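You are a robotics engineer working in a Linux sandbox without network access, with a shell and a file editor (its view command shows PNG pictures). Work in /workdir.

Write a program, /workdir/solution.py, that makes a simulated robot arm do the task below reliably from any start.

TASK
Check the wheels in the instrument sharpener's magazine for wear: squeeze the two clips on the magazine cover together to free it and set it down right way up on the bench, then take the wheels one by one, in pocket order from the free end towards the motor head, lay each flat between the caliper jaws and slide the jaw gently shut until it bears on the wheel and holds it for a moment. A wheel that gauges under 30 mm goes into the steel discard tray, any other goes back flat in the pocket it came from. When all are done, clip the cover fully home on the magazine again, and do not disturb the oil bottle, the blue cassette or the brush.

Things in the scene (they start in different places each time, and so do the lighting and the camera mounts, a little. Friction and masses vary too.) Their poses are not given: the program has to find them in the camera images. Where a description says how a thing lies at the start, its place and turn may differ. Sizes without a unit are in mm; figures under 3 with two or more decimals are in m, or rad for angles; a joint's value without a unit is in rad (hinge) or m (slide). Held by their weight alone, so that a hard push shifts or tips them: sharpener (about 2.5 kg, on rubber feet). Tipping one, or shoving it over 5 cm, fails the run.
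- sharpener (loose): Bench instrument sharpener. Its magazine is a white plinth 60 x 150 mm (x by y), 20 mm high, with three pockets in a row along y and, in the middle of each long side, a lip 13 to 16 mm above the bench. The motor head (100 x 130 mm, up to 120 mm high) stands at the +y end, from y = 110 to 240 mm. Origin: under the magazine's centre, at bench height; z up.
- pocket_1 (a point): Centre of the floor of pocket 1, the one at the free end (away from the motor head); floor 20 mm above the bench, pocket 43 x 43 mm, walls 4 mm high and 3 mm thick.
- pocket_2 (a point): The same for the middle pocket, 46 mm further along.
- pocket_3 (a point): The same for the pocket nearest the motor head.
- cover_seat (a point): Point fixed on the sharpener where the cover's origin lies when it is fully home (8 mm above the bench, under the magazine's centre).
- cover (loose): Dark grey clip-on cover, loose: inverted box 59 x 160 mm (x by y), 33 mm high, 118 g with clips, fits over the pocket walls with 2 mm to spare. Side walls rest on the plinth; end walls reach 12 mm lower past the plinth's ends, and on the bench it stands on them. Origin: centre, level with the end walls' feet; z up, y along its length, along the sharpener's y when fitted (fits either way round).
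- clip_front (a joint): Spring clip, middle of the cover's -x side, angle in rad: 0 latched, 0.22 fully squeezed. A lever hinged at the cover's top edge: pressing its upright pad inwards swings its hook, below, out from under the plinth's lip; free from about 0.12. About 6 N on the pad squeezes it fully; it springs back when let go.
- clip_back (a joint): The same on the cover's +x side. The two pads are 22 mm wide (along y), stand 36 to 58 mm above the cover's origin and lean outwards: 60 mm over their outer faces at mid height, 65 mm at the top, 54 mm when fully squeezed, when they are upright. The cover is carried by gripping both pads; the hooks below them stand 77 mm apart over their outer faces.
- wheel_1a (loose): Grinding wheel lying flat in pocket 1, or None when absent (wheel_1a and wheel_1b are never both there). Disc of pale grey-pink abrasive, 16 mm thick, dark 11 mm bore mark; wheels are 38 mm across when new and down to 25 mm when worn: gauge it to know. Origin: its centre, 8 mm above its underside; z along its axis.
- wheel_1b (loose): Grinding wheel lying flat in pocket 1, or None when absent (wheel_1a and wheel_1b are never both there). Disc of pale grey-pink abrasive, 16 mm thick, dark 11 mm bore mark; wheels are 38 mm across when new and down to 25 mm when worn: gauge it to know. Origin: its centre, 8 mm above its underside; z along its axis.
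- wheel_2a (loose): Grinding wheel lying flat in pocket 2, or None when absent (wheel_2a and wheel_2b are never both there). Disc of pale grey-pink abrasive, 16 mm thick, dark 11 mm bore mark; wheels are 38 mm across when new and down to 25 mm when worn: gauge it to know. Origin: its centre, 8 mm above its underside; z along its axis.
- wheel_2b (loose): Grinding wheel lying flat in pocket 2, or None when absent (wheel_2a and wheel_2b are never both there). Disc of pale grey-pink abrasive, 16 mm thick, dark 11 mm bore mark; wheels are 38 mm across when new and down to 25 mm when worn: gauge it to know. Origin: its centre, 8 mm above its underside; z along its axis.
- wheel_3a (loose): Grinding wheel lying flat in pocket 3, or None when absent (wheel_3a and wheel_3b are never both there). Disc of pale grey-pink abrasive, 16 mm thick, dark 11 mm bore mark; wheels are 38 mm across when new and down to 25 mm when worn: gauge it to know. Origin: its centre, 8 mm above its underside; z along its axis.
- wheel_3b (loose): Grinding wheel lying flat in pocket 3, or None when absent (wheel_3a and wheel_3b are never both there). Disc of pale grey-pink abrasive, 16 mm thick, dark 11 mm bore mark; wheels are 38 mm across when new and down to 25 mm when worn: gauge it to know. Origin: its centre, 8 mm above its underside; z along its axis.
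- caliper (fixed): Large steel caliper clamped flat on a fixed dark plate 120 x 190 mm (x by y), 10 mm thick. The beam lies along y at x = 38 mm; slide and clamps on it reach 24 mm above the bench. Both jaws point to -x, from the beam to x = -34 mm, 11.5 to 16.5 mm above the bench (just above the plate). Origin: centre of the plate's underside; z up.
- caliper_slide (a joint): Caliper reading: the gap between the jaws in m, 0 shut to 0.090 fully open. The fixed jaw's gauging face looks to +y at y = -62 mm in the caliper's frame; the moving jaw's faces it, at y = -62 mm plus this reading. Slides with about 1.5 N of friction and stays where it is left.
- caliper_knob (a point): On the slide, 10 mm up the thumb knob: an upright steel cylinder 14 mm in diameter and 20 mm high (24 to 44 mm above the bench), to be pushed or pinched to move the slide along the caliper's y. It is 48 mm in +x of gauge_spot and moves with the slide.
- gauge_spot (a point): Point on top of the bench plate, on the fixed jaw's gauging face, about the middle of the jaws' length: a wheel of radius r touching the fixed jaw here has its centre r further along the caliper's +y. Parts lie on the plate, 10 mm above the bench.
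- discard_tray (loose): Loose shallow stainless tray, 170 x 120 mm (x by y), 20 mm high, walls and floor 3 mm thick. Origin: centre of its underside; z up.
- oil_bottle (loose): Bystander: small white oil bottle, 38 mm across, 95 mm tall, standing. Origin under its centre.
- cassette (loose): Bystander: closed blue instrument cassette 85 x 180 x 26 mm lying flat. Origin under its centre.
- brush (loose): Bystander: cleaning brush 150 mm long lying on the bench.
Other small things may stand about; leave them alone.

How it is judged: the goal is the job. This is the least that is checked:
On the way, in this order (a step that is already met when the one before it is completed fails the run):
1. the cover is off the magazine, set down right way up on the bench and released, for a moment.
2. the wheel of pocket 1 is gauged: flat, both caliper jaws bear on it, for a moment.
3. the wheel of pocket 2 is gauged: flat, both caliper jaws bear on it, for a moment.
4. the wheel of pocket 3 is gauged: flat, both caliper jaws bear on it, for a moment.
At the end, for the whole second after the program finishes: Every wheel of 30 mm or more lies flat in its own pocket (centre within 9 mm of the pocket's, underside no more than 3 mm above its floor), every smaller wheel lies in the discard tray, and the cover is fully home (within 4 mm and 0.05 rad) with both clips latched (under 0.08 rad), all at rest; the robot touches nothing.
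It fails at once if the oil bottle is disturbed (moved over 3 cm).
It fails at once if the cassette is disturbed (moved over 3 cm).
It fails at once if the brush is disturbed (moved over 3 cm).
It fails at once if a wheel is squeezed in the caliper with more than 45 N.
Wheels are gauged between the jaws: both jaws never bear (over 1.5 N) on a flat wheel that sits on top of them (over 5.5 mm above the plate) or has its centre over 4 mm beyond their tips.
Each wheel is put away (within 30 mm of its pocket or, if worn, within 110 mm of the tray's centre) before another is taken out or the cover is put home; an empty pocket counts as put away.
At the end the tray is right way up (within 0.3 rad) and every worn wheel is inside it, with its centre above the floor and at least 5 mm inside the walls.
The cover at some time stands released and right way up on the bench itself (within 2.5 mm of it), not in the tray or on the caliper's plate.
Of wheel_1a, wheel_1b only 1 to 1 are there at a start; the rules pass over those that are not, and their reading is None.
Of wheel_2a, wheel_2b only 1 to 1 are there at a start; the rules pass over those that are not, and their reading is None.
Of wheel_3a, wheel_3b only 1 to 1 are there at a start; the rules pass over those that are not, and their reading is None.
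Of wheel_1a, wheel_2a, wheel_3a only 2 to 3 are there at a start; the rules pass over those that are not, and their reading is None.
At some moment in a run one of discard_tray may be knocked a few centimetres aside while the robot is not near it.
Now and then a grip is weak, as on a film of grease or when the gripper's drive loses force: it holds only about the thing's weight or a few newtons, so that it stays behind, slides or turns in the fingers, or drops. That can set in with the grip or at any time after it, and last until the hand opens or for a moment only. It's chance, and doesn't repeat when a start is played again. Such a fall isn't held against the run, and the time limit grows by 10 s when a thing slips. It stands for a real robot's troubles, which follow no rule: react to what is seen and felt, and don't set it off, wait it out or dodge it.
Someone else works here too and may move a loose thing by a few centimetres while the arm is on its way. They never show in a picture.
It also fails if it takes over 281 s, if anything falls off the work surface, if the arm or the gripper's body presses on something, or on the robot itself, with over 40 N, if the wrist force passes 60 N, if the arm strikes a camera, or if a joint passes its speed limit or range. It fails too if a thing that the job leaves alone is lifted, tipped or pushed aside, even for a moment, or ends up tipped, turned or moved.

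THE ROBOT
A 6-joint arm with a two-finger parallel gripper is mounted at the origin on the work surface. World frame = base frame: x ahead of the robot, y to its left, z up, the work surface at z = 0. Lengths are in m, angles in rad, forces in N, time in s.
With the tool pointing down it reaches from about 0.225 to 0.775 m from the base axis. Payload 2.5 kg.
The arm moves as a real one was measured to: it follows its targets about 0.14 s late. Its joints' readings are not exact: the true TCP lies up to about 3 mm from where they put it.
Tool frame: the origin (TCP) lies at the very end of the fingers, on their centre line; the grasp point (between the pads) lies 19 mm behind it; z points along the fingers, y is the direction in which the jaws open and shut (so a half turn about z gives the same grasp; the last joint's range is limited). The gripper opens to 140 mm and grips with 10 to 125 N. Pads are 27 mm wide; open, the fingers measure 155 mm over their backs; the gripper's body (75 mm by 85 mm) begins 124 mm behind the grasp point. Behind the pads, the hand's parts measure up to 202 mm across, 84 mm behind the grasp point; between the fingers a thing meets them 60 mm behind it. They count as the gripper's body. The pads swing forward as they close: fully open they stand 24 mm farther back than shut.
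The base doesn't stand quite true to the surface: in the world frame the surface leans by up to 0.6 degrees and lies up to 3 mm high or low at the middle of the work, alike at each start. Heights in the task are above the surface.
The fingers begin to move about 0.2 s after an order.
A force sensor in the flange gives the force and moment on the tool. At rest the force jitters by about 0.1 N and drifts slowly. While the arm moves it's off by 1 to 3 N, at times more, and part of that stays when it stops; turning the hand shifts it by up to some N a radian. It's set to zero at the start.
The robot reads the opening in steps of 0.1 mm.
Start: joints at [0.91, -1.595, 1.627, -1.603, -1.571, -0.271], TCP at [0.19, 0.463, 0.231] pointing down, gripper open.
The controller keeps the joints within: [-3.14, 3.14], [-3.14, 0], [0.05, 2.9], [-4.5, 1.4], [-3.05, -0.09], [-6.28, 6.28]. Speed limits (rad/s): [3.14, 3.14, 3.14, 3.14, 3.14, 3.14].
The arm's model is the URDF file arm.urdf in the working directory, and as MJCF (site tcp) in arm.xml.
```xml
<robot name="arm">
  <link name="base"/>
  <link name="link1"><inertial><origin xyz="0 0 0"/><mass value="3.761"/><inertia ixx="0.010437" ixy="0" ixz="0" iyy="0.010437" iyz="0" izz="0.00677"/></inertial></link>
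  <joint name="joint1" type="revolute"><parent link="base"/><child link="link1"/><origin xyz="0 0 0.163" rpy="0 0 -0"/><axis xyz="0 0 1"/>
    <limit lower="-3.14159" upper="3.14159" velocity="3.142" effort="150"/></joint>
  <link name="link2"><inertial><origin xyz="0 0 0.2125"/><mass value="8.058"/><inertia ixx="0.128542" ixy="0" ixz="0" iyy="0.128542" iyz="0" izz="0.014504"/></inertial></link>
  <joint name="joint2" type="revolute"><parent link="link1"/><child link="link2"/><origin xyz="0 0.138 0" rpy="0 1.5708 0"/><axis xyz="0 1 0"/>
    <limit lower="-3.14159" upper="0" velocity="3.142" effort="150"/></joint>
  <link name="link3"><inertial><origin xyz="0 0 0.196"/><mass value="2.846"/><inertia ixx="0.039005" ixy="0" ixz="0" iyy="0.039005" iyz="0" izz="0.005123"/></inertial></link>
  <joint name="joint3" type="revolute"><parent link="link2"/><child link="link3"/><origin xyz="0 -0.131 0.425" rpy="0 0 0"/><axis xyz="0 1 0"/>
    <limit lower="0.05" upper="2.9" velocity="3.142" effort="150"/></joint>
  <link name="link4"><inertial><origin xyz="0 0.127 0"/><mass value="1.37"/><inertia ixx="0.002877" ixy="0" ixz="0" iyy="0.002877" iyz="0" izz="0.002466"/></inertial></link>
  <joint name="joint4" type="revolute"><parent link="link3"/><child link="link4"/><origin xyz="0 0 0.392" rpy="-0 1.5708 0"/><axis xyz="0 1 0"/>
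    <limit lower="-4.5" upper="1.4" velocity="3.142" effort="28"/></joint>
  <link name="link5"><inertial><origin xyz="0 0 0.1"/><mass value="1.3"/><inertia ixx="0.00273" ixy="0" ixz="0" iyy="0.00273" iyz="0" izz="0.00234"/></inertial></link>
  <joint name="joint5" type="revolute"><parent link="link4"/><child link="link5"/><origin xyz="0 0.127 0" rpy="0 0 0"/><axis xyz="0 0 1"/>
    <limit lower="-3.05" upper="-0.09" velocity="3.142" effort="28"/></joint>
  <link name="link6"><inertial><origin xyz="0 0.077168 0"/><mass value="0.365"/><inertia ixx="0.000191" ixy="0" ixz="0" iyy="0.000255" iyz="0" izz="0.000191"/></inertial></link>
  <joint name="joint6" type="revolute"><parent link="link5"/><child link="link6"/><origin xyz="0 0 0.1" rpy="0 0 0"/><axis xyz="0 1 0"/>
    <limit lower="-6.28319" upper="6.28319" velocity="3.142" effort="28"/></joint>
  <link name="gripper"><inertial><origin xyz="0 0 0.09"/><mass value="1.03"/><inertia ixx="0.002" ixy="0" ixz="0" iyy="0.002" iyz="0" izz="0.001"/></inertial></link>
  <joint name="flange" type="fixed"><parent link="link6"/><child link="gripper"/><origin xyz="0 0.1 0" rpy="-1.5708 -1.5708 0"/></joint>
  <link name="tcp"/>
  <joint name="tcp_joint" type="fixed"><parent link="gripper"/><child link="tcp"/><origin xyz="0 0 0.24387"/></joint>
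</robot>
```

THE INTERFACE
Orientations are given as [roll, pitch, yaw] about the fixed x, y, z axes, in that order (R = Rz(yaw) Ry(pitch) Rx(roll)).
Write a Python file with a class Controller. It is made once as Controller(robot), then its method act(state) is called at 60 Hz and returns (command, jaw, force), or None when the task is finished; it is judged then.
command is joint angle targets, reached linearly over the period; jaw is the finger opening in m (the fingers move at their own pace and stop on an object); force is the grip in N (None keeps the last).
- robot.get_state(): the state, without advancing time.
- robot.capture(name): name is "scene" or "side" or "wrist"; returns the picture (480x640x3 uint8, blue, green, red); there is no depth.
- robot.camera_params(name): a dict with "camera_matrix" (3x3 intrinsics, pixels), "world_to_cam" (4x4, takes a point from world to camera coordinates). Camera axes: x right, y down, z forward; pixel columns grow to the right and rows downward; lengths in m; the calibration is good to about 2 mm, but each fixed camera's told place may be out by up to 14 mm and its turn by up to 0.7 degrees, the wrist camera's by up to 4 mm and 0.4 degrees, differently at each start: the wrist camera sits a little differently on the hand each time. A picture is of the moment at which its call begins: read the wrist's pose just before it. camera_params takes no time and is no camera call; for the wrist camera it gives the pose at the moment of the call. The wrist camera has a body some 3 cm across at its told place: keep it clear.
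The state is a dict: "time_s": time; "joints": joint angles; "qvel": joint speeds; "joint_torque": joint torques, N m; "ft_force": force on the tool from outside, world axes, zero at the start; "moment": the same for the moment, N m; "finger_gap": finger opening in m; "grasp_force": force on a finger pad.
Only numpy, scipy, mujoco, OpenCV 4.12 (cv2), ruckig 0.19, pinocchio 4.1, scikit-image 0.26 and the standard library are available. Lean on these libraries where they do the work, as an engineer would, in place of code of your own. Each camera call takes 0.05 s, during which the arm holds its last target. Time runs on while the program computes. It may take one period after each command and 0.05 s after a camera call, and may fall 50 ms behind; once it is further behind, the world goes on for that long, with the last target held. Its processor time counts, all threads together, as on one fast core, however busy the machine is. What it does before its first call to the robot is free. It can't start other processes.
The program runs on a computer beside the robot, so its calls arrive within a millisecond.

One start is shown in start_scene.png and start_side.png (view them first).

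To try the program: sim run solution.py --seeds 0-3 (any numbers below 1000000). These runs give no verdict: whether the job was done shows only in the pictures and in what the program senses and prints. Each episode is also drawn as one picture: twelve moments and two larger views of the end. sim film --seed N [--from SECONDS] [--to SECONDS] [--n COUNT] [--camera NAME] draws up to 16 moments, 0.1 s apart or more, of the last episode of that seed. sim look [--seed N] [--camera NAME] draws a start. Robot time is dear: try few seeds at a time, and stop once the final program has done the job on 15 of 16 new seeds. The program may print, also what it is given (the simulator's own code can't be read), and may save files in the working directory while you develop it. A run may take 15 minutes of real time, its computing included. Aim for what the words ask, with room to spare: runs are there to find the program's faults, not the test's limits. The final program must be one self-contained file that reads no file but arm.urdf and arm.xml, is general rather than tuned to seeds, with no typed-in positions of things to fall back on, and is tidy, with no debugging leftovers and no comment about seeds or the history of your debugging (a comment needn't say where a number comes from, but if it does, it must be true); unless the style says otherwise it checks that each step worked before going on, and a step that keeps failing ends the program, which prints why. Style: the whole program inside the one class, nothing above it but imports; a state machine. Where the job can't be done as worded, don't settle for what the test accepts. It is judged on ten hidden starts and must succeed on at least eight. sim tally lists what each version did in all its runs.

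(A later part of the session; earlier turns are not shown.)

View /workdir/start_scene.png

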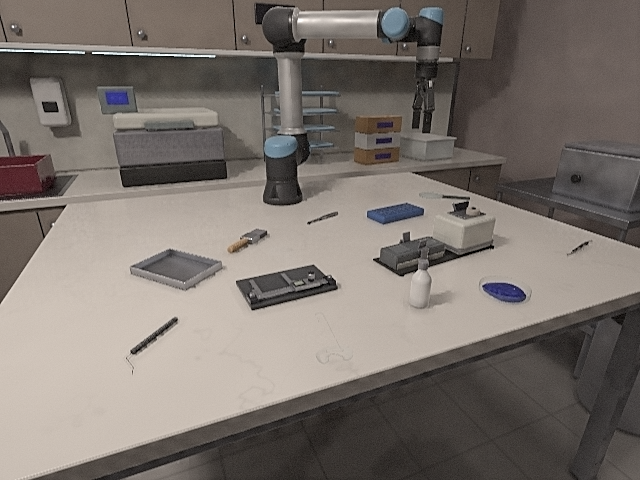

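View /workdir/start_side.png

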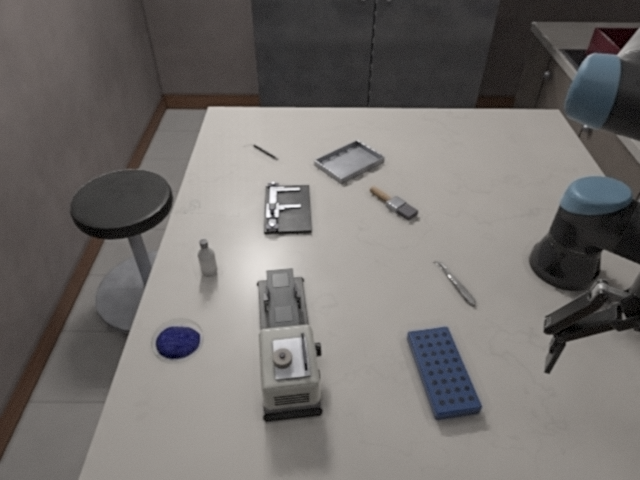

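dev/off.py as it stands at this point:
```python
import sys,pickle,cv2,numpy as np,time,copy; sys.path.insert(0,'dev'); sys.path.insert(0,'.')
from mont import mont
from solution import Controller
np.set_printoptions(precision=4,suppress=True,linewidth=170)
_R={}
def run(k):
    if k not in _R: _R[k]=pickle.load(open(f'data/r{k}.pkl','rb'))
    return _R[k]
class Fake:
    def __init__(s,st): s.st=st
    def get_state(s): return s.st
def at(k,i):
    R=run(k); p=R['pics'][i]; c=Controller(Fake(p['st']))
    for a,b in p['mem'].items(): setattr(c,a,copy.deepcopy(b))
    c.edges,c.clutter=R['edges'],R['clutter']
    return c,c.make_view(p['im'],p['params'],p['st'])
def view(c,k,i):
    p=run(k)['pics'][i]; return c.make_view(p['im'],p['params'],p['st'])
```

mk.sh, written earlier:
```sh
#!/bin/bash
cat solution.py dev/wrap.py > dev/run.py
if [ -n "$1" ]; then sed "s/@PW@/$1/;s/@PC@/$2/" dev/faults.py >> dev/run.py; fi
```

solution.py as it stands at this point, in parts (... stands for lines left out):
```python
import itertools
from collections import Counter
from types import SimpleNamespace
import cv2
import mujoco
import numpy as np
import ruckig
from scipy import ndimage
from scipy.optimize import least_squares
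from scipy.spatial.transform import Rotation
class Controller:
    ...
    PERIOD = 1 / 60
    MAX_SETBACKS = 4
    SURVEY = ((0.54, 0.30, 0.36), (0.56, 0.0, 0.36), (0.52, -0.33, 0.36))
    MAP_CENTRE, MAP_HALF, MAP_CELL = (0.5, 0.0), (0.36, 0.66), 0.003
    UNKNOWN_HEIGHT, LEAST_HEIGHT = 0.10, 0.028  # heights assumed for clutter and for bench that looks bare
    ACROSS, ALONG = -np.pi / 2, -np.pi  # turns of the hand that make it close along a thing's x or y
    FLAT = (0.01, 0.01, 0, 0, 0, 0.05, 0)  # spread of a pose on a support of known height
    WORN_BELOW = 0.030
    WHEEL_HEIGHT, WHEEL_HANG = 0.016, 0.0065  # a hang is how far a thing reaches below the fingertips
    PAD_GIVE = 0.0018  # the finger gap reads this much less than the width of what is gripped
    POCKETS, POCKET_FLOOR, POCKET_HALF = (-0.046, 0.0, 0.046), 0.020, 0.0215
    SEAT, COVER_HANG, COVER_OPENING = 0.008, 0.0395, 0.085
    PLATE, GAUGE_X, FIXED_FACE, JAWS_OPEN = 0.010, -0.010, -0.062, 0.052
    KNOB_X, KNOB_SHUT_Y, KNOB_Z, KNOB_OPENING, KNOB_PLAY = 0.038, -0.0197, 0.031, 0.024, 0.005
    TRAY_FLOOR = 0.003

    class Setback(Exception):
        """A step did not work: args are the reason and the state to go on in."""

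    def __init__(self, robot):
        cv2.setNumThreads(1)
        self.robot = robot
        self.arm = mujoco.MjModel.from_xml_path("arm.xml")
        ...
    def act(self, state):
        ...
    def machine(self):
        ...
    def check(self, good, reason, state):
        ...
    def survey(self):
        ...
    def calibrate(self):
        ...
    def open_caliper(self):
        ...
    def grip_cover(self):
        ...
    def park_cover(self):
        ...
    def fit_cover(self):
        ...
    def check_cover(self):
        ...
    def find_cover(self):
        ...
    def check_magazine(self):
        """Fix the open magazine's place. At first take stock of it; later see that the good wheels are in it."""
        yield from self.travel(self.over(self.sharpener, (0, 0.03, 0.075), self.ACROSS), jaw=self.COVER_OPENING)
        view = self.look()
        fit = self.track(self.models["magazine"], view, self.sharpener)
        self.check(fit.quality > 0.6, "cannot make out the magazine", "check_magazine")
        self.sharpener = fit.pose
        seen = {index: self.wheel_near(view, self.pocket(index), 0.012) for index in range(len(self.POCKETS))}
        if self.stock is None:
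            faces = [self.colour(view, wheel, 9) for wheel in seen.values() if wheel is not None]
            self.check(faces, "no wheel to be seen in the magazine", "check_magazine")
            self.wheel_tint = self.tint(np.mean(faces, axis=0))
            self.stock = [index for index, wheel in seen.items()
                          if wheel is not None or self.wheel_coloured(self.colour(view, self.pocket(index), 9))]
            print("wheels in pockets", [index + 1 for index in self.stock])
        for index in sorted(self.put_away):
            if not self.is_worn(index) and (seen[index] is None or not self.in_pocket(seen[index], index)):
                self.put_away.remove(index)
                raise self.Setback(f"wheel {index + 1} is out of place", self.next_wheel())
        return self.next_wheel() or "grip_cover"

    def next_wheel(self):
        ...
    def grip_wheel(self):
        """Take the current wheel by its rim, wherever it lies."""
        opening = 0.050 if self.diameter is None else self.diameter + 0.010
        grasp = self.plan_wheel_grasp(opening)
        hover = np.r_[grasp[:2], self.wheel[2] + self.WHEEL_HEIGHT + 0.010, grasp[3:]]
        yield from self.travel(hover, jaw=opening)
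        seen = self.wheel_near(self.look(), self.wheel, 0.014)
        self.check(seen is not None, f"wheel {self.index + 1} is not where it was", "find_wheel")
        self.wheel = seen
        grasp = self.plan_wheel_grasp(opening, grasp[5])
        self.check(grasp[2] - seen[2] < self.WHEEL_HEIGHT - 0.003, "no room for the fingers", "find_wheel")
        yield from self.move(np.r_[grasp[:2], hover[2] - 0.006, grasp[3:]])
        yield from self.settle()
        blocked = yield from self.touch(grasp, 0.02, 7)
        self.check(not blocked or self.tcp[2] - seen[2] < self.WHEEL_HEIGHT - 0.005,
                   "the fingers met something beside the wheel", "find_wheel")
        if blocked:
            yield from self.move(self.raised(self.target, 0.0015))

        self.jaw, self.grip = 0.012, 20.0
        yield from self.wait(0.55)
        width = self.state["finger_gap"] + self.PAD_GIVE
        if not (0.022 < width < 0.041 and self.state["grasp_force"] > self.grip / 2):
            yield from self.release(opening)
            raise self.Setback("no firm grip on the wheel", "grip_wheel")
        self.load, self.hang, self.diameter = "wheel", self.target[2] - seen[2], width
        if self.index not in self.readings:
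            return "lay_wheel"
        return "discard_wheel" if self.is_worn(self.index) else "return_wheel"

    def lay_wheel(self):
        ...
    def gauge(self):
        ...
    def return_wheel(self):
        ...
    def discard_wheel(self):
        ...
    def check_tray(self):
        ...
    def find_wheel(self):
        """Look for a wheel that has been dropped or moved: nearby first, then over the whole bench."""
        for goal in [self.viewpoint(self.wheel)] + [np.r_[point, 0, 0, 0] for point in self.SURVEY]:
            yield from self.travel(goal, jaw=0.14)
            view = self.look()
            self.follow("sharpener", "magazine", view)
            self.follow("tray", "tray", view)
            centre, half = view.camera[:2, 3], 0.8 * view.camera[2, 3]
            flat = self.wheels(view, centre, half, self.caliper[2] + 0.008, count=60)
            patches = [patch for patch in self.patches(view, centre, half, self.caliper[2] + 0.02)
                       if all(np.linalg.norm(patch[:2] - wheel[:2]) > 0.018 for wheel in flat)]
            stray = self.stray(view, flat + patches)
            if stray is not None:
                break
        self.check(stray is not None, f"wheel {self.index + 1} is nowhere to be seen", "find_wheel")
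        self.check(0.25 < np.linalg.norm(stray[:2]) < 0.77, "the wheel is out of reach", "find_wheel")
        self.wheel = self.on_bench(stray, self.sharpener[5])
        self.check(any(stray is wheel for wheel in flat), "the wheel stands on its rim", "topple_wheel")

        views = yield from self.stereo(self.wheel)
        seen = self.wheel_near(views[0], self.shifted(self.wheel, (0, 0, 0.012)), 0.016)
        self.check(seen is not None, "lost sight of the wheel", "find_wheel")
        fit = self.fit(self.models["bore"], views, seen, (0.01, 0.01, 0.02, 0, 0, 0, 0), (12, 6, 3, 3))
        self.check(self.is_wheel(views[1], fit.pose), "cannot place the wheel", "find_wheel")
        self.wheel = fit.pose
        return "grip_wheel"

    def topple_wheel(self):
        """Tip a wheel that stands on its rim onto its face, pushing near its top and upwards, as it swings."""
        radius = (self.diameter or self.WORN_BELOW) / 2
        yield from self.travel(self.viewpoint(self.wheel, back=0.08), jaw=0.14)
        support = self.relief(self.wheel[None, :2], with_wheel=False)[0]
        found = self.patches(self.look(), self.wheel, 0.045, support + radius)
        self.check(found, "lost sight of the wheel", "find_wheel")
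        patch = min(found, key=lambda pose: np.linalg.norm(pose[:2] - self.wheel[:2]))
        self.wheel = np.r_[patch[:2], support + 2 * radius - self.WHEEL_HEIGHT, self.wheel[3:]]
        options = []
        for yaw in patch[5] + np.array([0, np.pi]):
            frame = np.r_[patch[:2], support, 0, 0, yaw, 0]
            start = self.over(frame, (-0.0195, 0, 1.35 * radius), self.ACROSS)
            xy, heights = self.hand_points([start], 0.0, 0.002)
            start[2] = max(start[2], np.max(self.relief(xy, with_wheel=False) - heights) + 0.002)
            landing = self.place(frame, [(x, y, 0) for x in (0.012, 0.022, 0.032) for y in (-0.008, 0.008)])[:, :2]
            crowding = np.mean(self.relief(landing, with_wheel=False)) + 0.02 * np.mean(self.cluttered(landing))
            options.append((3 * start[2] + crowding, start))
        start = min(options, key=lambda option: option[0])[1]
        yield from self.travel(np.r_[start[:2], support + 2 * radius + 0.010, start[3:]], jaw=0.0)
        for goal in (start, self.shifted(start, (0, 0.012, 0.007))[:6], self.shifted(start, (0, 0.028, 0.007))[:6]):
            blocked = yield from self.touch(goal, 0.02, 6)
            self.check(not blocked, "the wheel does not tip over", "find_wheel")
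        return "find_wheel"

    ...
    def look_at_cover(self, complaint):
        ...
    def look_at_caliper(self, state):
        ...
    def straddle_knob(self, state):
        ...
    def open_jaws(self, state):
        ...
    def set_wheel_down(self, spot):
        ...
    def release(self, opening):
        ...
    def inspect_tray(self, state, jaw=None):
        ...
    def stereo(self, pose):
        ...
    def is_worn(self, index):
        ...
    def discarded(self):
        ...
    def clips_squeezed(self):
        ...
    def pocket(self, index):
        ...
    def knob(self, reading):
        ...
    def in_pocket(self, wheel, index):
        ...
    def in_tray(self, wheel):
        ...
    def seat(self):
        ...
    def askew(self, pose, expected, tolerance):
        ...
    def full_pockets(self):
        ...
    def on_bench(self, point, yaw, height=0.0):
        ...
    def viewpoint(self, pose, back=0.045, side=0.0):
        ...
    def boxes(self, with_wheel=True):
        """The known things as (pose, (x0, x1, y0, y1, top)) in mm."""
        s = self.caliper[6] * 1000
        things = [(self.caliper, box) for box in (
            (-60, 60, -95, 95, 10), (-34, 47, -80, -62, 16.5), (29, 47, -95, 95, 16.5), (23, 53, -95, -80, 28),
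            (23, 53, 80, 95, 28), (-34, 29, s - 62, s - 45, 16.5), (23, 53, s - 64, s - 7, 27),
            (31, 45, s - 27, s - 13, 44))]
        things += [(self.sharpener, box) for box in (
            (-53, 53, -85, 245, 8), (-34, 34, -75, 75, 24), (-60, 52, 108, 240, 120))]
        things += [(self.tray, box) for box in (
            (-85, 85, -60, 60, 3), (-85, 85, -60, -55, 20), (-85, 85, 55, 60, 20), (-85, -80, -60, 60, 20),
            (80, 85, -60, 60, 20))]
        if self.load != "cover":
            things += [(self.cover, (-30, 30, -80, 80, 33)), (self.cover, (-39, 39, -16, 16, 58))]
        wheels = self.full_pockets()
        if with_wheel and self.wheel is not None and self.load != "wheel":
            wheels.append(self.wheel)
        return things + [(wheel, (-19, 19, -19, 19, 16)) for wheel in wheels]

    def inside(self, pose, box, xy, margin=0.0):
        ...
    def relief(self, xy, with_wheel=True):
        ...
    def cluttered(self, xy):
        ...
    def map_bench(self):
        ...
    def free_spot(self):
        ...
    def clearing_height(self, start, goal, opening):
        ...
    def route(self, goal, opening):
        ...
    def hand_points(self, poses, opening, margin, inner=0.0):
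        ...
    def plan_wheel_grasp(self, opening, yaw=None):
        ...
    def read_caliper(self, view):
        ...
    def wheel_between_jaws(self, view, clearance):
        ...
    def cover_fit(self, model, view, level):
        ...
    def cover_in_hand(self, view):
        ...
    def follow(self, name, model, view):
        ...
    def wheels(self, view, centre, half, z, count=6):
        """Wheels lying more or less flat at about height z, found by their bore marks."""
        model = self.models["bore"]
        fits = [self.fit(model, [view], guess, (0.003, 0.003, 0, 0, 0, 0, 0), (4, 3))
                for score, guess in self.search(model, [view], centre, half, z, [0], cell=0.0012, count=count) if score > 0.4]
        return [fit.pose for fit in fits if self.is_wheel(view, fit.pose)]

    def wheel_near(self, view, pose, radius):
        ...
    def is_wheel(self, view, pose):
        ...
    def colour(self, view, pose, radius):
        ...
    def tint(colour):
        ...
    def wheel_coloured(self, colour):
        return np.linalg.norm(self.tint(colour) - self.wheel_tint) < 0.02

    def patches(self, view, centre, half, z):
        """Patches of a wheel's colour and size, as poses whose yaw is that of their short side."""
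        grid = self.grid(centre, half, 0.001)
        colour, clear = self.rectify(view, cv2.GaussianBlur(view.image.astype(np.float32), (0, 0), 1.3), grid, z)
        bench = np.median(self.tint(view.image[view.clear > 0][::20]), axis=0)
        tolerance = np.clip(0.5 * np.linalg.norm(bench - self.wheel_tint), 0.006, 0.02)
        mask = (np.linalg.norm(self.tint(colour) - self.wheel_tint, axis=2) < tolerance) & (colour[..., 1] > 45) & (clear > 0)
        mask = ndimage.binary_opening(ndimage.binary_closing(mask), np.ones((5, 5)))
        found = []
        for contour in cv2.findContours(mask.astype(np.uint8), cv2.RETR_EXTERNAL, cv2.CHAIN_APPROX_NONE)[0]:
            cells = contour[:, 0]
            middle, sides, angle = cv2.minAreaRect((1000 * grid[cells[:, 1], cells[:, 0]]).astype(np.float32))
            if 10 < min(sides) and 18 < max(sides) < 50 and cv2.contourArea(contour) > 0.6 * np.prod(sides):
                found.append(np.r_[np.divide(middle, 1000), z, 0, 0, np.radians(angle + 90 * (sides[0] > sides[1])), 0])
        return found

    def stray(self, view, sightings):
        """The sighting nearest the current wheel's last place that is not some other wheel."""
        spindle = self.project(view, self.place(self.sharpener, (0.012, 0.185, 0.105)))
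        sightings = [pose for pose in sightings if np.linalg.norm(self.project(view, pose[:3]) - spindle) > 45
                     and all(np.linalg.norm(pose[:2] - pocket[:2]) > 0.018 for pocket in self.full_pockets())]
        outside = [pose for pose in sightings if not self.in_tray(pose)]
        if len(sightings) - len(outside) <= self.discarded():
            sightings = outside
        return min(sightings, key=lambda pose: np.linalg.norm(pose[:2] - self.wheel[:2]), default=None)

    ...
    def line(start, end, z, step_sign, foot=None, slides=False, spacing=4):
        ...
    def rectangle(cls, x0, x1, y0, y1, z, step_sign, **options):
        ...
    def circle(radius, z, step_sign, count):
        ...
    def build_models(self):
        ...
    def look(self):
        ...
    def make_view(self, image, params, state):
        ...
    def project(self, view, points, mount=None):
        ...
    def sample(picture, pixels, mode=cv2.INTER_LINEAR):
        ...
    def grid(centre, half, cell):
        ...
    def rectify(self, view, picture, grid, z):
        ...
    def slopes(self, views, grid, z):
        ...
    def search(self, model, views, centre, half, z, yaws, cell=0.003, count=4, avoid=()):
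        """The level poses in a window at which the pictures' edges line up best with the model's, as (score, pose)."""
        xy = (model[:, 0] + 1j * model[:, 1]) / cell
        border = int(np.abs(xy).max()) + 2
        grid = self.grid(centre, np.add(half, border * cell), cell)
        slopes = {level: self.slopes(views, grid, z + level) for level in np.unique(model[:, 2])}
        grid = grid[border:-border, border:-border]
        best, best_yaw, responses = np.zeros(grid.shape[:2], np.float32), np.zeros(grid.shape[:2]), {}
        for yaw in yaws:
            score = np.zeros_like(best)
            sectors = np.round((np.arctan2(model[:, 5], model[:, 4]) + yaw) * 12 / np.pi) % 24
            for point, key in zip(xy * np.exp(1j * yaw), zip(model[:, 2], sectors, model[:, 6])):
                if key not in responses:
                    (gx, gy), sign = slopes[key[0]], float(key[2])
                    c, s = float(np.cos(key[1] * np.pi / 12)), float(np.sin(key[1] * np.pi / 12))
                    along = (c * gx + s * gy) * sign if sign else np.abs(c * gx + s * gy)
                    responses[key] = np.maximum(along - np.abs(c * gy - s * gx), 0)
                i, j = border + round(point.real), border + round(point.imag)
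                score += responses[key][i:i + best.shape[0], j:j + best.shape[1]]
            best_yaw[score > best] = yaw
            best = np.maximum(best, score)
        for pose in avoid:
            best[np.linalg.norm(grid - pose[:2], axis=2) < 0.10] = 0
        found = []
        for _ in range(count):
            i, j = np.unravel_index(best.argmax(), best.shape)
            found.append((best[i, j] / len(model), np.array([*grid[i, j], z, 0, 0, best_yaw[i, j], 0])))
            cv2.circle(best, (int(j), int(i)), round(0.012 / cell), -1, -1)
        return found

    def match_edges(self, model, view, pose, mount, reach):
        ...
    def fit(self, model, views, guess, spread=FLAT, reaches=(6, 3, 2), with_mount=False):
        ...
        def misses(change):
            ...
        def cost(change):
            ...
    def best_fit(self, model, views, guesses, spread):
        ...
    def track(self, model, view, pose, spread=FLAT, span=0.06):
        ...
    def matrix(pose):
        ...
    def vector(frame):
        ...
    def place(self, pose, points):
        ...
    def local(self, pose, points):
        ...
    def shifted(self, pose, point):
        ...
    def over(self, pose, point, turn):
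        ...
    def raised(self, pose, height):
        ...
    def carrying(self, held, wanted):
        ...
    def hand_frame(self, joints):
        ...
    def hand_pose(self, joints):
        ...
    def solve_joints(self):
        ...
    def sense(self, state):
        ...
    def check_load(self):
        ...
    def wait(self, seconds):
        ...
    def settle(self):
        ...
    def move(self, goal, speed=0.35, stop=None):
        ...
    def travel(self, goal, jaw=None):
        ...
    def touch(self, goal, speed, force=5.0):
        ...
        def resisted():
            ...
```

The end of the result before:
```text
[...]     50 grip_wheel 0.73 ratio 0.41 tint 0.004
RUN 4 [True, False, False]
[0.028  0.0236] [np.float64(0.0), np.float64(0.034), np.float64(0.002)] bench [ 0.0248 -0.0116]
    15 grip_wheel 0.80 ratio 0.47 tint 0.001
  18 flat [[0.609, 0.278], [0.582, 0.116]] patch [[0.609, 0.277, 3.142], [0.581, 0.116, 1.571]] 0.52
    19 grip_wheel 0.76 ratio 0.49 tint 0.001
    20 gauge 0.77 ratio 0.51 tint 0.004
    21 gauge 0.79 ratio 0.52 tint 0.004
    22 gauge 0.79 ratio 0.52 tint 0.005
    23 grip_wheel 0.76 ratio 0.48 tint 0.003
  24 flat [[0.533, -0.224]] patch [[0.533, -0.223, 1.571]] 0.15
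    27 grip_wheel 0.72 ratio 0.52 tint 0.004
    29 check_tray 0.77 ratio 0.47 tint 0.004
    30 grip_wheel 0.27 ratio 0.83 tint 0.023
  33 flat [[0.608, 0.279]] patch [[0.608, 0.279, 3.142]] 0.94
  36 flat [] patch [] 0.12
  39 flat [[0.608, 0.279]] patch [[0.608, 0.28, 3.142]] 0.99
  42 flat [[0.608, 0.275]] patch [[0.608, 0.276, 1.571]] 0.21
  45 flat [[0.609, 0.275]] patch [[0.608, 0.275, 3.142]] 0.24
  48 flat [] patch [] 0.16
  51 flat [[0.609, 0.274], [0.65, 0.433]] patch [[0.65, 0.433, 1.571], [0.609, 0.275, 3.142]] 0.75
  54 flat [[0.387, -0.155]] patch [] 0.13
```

```bash
cd /workdir; python3 - <<'E'
s=open('solution.py').read()
def rep(a,b):
    global s
    assert s.count(a)==1,(s.count(a),a)
    s=s.replace(a,b)
rep('''        bench = np.median(self.tint(view.image[view.clear > 0][::20]), axis=0)
        tolerance = np.clip(0.5 * np.linalg.norm(bench - self.wheel_tint), 0.006, 0.02)
        mask = (np.linalg.norm(self.tint(colour) - self.wheel_tint, axis=2) < tolerance) & (colour[..., 1] > 45) & (clear > 0)
''','''        bench = np.median(self.tint(colour[clear > 0]), axis=0)
        unlike_bench = np.linalg.norm(self.tint(colour) - bench, axis=2) > np.linalg.norm(self.tint(colour) - self.wheel_tint, axis=2)
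        mask = self.wheel_coloured(colour) & unlike_bench & (colour[..., 1] > 45) & (clear > 0)
''')
rep("return np.linalg.norm(self.tint(colour) - self.wheel_tint) < 0.02","return np.linalg.norm(self.tint(colour) - self.wheel_tint, axis=-1) < 0.022")
rep("count=count) if score > 0.4]","count=count) if score > 0.52]")
rep('''"lost sight of the wheel", "find_wheel")
        fit''','''"the wheel does not lie flat", "topple_wheel")
        fit''')
rep('''            self.stock = [index for index, wheel in seen.items()
                          if wheel is not None or self.wheel_coloured(self.colour(view, self.pocket(index), 9))]
''','''            self.stock = [index for index, wheel in seen.items() if wheel is not None]
''')
open('solution.py','w').write(s)
E
cat > dev/t10.py <<'E'
from off import *
out=[]
for k,ref in ((2,14),(2,15),(0,11),(1,14),(3,15),(4,15)):
    P=run(k)['pics']
    c,v=at(k,ref); W=[c.wheel_near(v,c.pocket(j),.012) for j in range(3)]
    if not any(w is not None for w in W): print('none'); continue
    tint=c.tint(np.mean([c.colour(v,w,9) for w in W if w is not None],axis=0)); print('RUN',k,tint)
    for i,p in enumerate(P):
        if p['tag']=='find_wheel' and (k==2 or i%3==0):
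            c,v=at(k,i); c.wheel_tint=tint
            ce,h=v.camera[:2,3],.8*v.camera[2,3]; flat=c.wheels(v,ce,h,.008,60); pa=c.patches(v,ce,h,.02)
            pa=[q for q in pa if all(np.linalg.norm(q[:2]-w[:2])>.018 for w in flat)]
            print(' ',i,'flat',[f[:2].round(3).tolist() for f in flat],'patch',[f[[0,1,5]].round(3).tolist() for f in pa])
E
python3 dev/t10.py
```

```text
RUN 2 [0.0304 0.0218]
  22 flat [] patch [[0.526, -0.176, 0.124]]
  23 flat [] patch [[0.525, -0.177, 3.142]]
  24 flat [] patch [[0.525, -0.175, 0.077]]
  25 flat [] patch [[0.526, -0.176, 0.197]]
  26 flat [] patch [[0.527, -0.176, 0.278]]
  27 flat [] patch [[0.525, -0.175, 0.245]]
  28 flat [] patch [[0.526, -0.176, 0.124]]
  29 flat [] patch [[0.524, -0.177, 3.142]]
  30 flat [] patch [[0.525, -0.175, 0.091]]
  31 flat [] patch [[0.526, -0.176, 0.124]]
  32 flat [[0.615, 0.043], [0.667, 0.219], [0.624, 0.091]] patch []
  33 flat [[0.617, 0.049], [0.625, 0.096]] patch [[0.666, 0.264, 1.571], [0.526, -0.172, 3.142]]
  34 flat [[0.619, 0.054]] patch [[0.527, -0.176, 3.142]]
  35 flat [] patch [[0.525, -0.176, 0.291]]
  36 flat [] patch [[0.526, -0.175, 0.111]]
  37 flat [] patch [[0.526, -0.176, 0.165]]
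  38 flat [] patch [[0.525, -0.176, 0.278]]
  39 flat [] patch [[0.525, -0.175, 0.133]]
RUN 2 [0.0219 0.0127]
  22 flat [] patch [[0.526, -0.174, 0.197]]
  23 flat [] patch [[0.527, -0.174, 3.142]]
  24 flat [] patch [[0.526, -0.175, 0.142]]
  25 flat [] patch [[0.525, -0.173, 0.077]]
  26 flat [] patch [[0.527, -0.173, 3.142]]
  27 flat [] patch [[0.526, -0.175, 3.142]]
  28 flat [] patch [[0.526, -0.175, 0.197]]
  29 flat [] patch [[0.527, -0.173, 3.142]]
  30 flat [] patch [[0.526, -0.175, 0.245]]
  31 flat [] patch [[0.525, -0.172, 0.165]]
  32 flat [[0.615, 0.043], [0.667, 0.219], [0.624, 0.091], [0.584, 0.191]] patch []
  33 flat [[0.617, 0.049], [0.625, 0.096], [0.583, 0.21]] patch [[0.667, 0.27, 3.142], [0.525, -0.172, 3.142]]
  34 flat [[0.619, 0.054]] patch [[0.526, -0.173, 0.18]]
  35 flat [] patch [[0.527, -0.173, 3.142]]
  36 flat [] patch [[0.526, -0.175, 3.142]]
  37 flat [] patch [[0.525, -0.173, 0.165]]
  38 flat [] patch []
  39 flat [] patch [[0.526, -0.174, 0.322]]
RUN 0 [0.0346 0.0261]
  21 flat [[0.546, 0.039], [0.559, 0.086]] patch [[0.605, 0.27, 1.464]]
  33 flat [[0.548, 0.039], [0.558, 0.086]] patch [[0.6, 0.272, 3.142]]
RUN 1 [0.0413 0.0273]
  18 flat [[0.633, 0.159], [0.627, 0.11], [0.659, 0.346]] patch []
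  21 flat [[0.626, 0.109], [0.632, 0.159]] patch []
  24 flat [] patch []
  27 flat [[0.632, 0.154], [0.627, 0.104], [0.661, 0.295]] patch [[0.184, 0.767, 1.292]]
  30 flat [] patch []
  33 flat [] patch [[0.127, 0.766, 3.142], [0.126, 0.846, 2.897]]
  36 flat [[0.632, 0.154], [0.627, 0.104], [0.661, 0.295]] patch [[0.221, 0.757, 1.228]]
RUN 3 [0.032  0.0247]
  18 flat [[0.491, -0.087], [0.641, 0.16]] patch []
  24 flat [[0.636, 0.204], [0.535, -0.049], [0.638, 0.158]] patch []
  33 flat [[0.561, 0.073], [0.643, 0.105], [0.637, 0.201]] patch []
  36 flat [[0.561, 0.072], [0.642, 0.108], [0.637, 0.204]] patch []
  39 flat [[0.561, 0.073], [0.643, 0.107], [0.637, 0.203]] patch []
  45 flat [[0.561, 0.073], [0.643, 0.105], [0.637, 0.201]] patch []
  48 flat [[0.642, 0.108], [0.561, 0.072], [0.637, 0.204]] patch []
RUN 4 [0.028  0.0236]
  18 flat [[0.609, 0.278], [0.582, 0.116]] patch []
  24 flat [[0.533, -0.224]] patch []
  33 flat [[0.608, 0.279]] patch []
  36 flat [] patch []
  39 flat [[0.608, 0.279]] patch []
  42 flat [[0.608, 0.275]] patch []
  45 flat [[0.609, 0.275]] patch []
  48 flat [] patch []
  51 flat [[0.609, 0.274], [0.65, 0.433]] patch []
  54 flat [] patch []
```

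```bash
cd /workdir; python3 - <<'E'
s=open('solution.py').read()
def rep(a,b):
    global s
    assert s.count(a)==1,(s.count(a),a)
    s=s.replace(a,b)
i=s.index("        mask = ndimage.binary_opening(ndimage.binary_closing"); j=s.index("        return found",i)
s=s[:i]+'''        labels, count = ndimage.label(ndimage.binary_opening(ndimage.binary_closing(mask), np.ones((5, 5))))
        found = []
        for label in range(1, count + 1):
            points = grid[labels == label]
            variances, axes = np.linalg.eigh(np.cov(points.T))
            short, long = np.sqrt(12 * variances)
            if short > 0.010 and 0.018 < long < 0.048 and len(points) * 0.001 ** 2 > 0.7 * short * long:
                found.append(np.r_[points.mean(axis=0), z, 0, 0, np.arctan2(axes[1, 0], axes[0, 0]), 0])
'''+s[j:]
rep('''            self.stock = [index for index, wheel in seen.items() if wheel is not None]
''','''            patches = self.patches(view, self.sharpener, 0.09, self.pocket(0)[2] + self.WHEEL_HEIGHT)
            self.stock = [index for index, wheel in seen.items() if wheel is not None
                          or any(np.linalg.norm(patch[:2] - self.pocket(index)[:2]) < 0.010 for patch in patches)]
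''')
rep('''        sightings = [pose for pose in sightings if np.linalg.norm(self.project(view, pose[:3]) - spindle) > 45
''','''        sightings = [pose for pose in sightings if 0.25 < np.linalg.norm(pose[:2]) < 0.77
                     and np.linalg.norm(self.project(view, pose[:3]) - spindle) > 45
                     and not self.inside(self.sharpener, self.MOTOR_HEAD, pose)
''')
rep('''"""The sighting nearest the current wheel's last place that is not some other wheel."""''','''"""The sighting within reach, nearest the current wheel's last place, that is not some other wheel."""''')
rep('''        self.check(0.25 < np.linalg.norm(stray[:2]) < 0.77, "the wheel is out of reach", "find_wheel")
''','')
rep('is nowhere to be seen"','is nowhere to be seen within reach"')
rep("(-34, 34, -75, 75, 24), (-60, 52, 108, 240, 120))]","(-34, 34, -75, 75, 24), self.MOTOR_HEAD)]")
rep("    TRAY_FLOOR = 0.003\n","    TRAY_FLOOR = 0.003\n    MOTOR_HEAD = (-60, 52, 108, 240, 120)\n")
open('solution.py','w').write(s)
E
python3 dev/t10.py | head -20
cat > dev/rim.py <<'E'
    rimmed=False
    def lay_wheel(self):
        if self.rimmed: return (yield from super().lay_wheel())
        self.rimmed=True; p=np.array([.66,self.caliper[1]-.175])
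        yield from self.travel(np.r_[p,.15,0,0,0])
        yield from self.move(np.r_[p,.15,0,-1.33,0]); yield from self.move(np.r_[p,.042,0,-1.33,0],.1); yield from self.settle()
        yield from self.release(.06); yield from self.move(np.r_[p,.15,0,-1.33,0]); yield from self.move(np.r_[p,.15,0,0,0])
        self.wheel=self.on_bench(p,0); print('RIM set')
        return 'find_wheel'
E
dev/mk.sh 0.45 0.4; cat dev/rim.py >> dev/run.py; time sim run dev/run.py --seeds 2-5
```

```text
RUN 2 [0.0304 0.0218]
  22 flat [] patch [[0.526, -0.176, -2.935]]
  23 flat [] patch [[0.525, -0.176, -2.66]]
  24 flat [] patch [[0.525, -0.176, -3.036]]
  25 flat [] patch [[0.526, -0.176, -2.938]]
  26 flat [] patch [[0.526, -0.176, -2.827]]
  27 flat [] patch [[0.525, -0.175, -2.919]]
  28 flat [] patch [[0.526, -0.176, -2.965]]
  29 flat [] patch [[0.525, -0.176, -2.661]]
  30 flat [] patch [[0.525, -0.176, -3.027]]
  31 flat [] patch [[0.526, -0.176, -2.918]]
  32 flat [[0.615, 0.043], [0.667, 0.219], [0.624, 0.091]] patch []
  33 flat [[0.617, 0.049], [0.625, 0.096]] patch [[0.526, -0.172, 3.134], [0.666, 0.263, -1.564]]
  34 flat [[0.619, 0.054]] patch [[0.527, -0.176, -2.994]]
  35 flat [] patch [[0.526, -0.176, -2.683]]
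  36 flat [] patch [[0.525, -0.175, -2.935]]
  37 flat [] patch [[0.526, -0.176, -2.908]]
  38 flat [] patch [[0.525, -0.176, -2.675]]
  39 flat [] patch [[0.525, -0.175, -3.003]]
RUN 2 [0.0219 0.0127]
seed 2: stopped at 58.43 s: the arm or the gripper's body pressed on something with over 40 N (arm wrist1 on brush_c3) (58.43 s, 4.18 s of it while the program computed)
  peaks (forces smoothed over 0.04 s; joint_speed as a share of its limit): {'wrist_N': 21.96, 'joint_speed': 0.63}; upsets: ['discard_tray knocked at 47.3 s', 'discard_tray was moved 19 mm at 58.0 s']
  printed:
    28.7 INJECT cover [0.6172 0.0483 0.0597]
    30.0 s, park_cover: the cover slipped out of the fingers
    wheels in pockets [1, 2, 3]
seed 3: ran (158.06 s, 4.54 s of it while the program computed)
  peaks (forces smoothed over 0.04 s; joint_speed as a share of its limit): {'wrist_N': 18.94, 'joint_speed': 0.6}; upsets: ['discard_tray knocked at 39.0 s', 'discard_tray was moved 25 mm at 130.5 s']
  printed:
    wheels in pockets [1, 2, 3]
    43.0 INJECT wheel [ 0.6556 -0.1573  0.1267]
    43.7 s, lay_wheel: the wheel slipped out of the fingers
    wheel 1 gauges 36.1 mm: good
    wheel 2 gauges 34.1 mm: good
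    wheel 3 gauges 25.0 mm: worn
    156.4 s: job done
    saved 5 pics 43 wall in looks 15 total 306
seed 4: stopped at 57.41 s: the arm or the gripper's body pressed on something with over 40 N (arm wrist1 on table_c0) (57.41 s, 2.54 s of it while the program computed)
  peaks (forces smoothed over 0.04 s; joint_speed as a share of its limit): {'wrist_N': 13.48, 'joint_speed': 0.58}
  printed:
    29.3 INJECT cover [0.4884 0.1207 0.0851]
    30.3 s, park_cover: the cover slipped out of the fingers
    wheels in pockets [1, 3]
seed 5: stopped at 55.15 s: the arm or the gripper's body pressed on something with over 40 N (arm wrist1 on table_c0) (55.15 s, 2.7 s of it while the program computed)
  peaks (forces smoothed over 0.04 s; joint_speed as a share of its limit): {'wrist_N': 9.81, 'joint_speed': 0.57}; upsets: ['discard_tray knocked at 22.8 s']
  printed:
    27.9 INJECT cover [0.612  0.1086 0.0848]
    28.5 s, park_cover: the cover slipped out of the fingers
    wheels in pockets [2, 3]
seed 2 drawn, picture: /workdir/pics/film_16_2.png
seed 3 drawn, picture: /workdir/pics/film_16_3.png
seed 4 drawn, picture: /workdir/pics/film_16_4.png
seed 5 drawn, picture: /workdir/pics/film_16_5.png
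4 run

real	5m15.859s
user	0m0.033s
sys	0m0.008s
```

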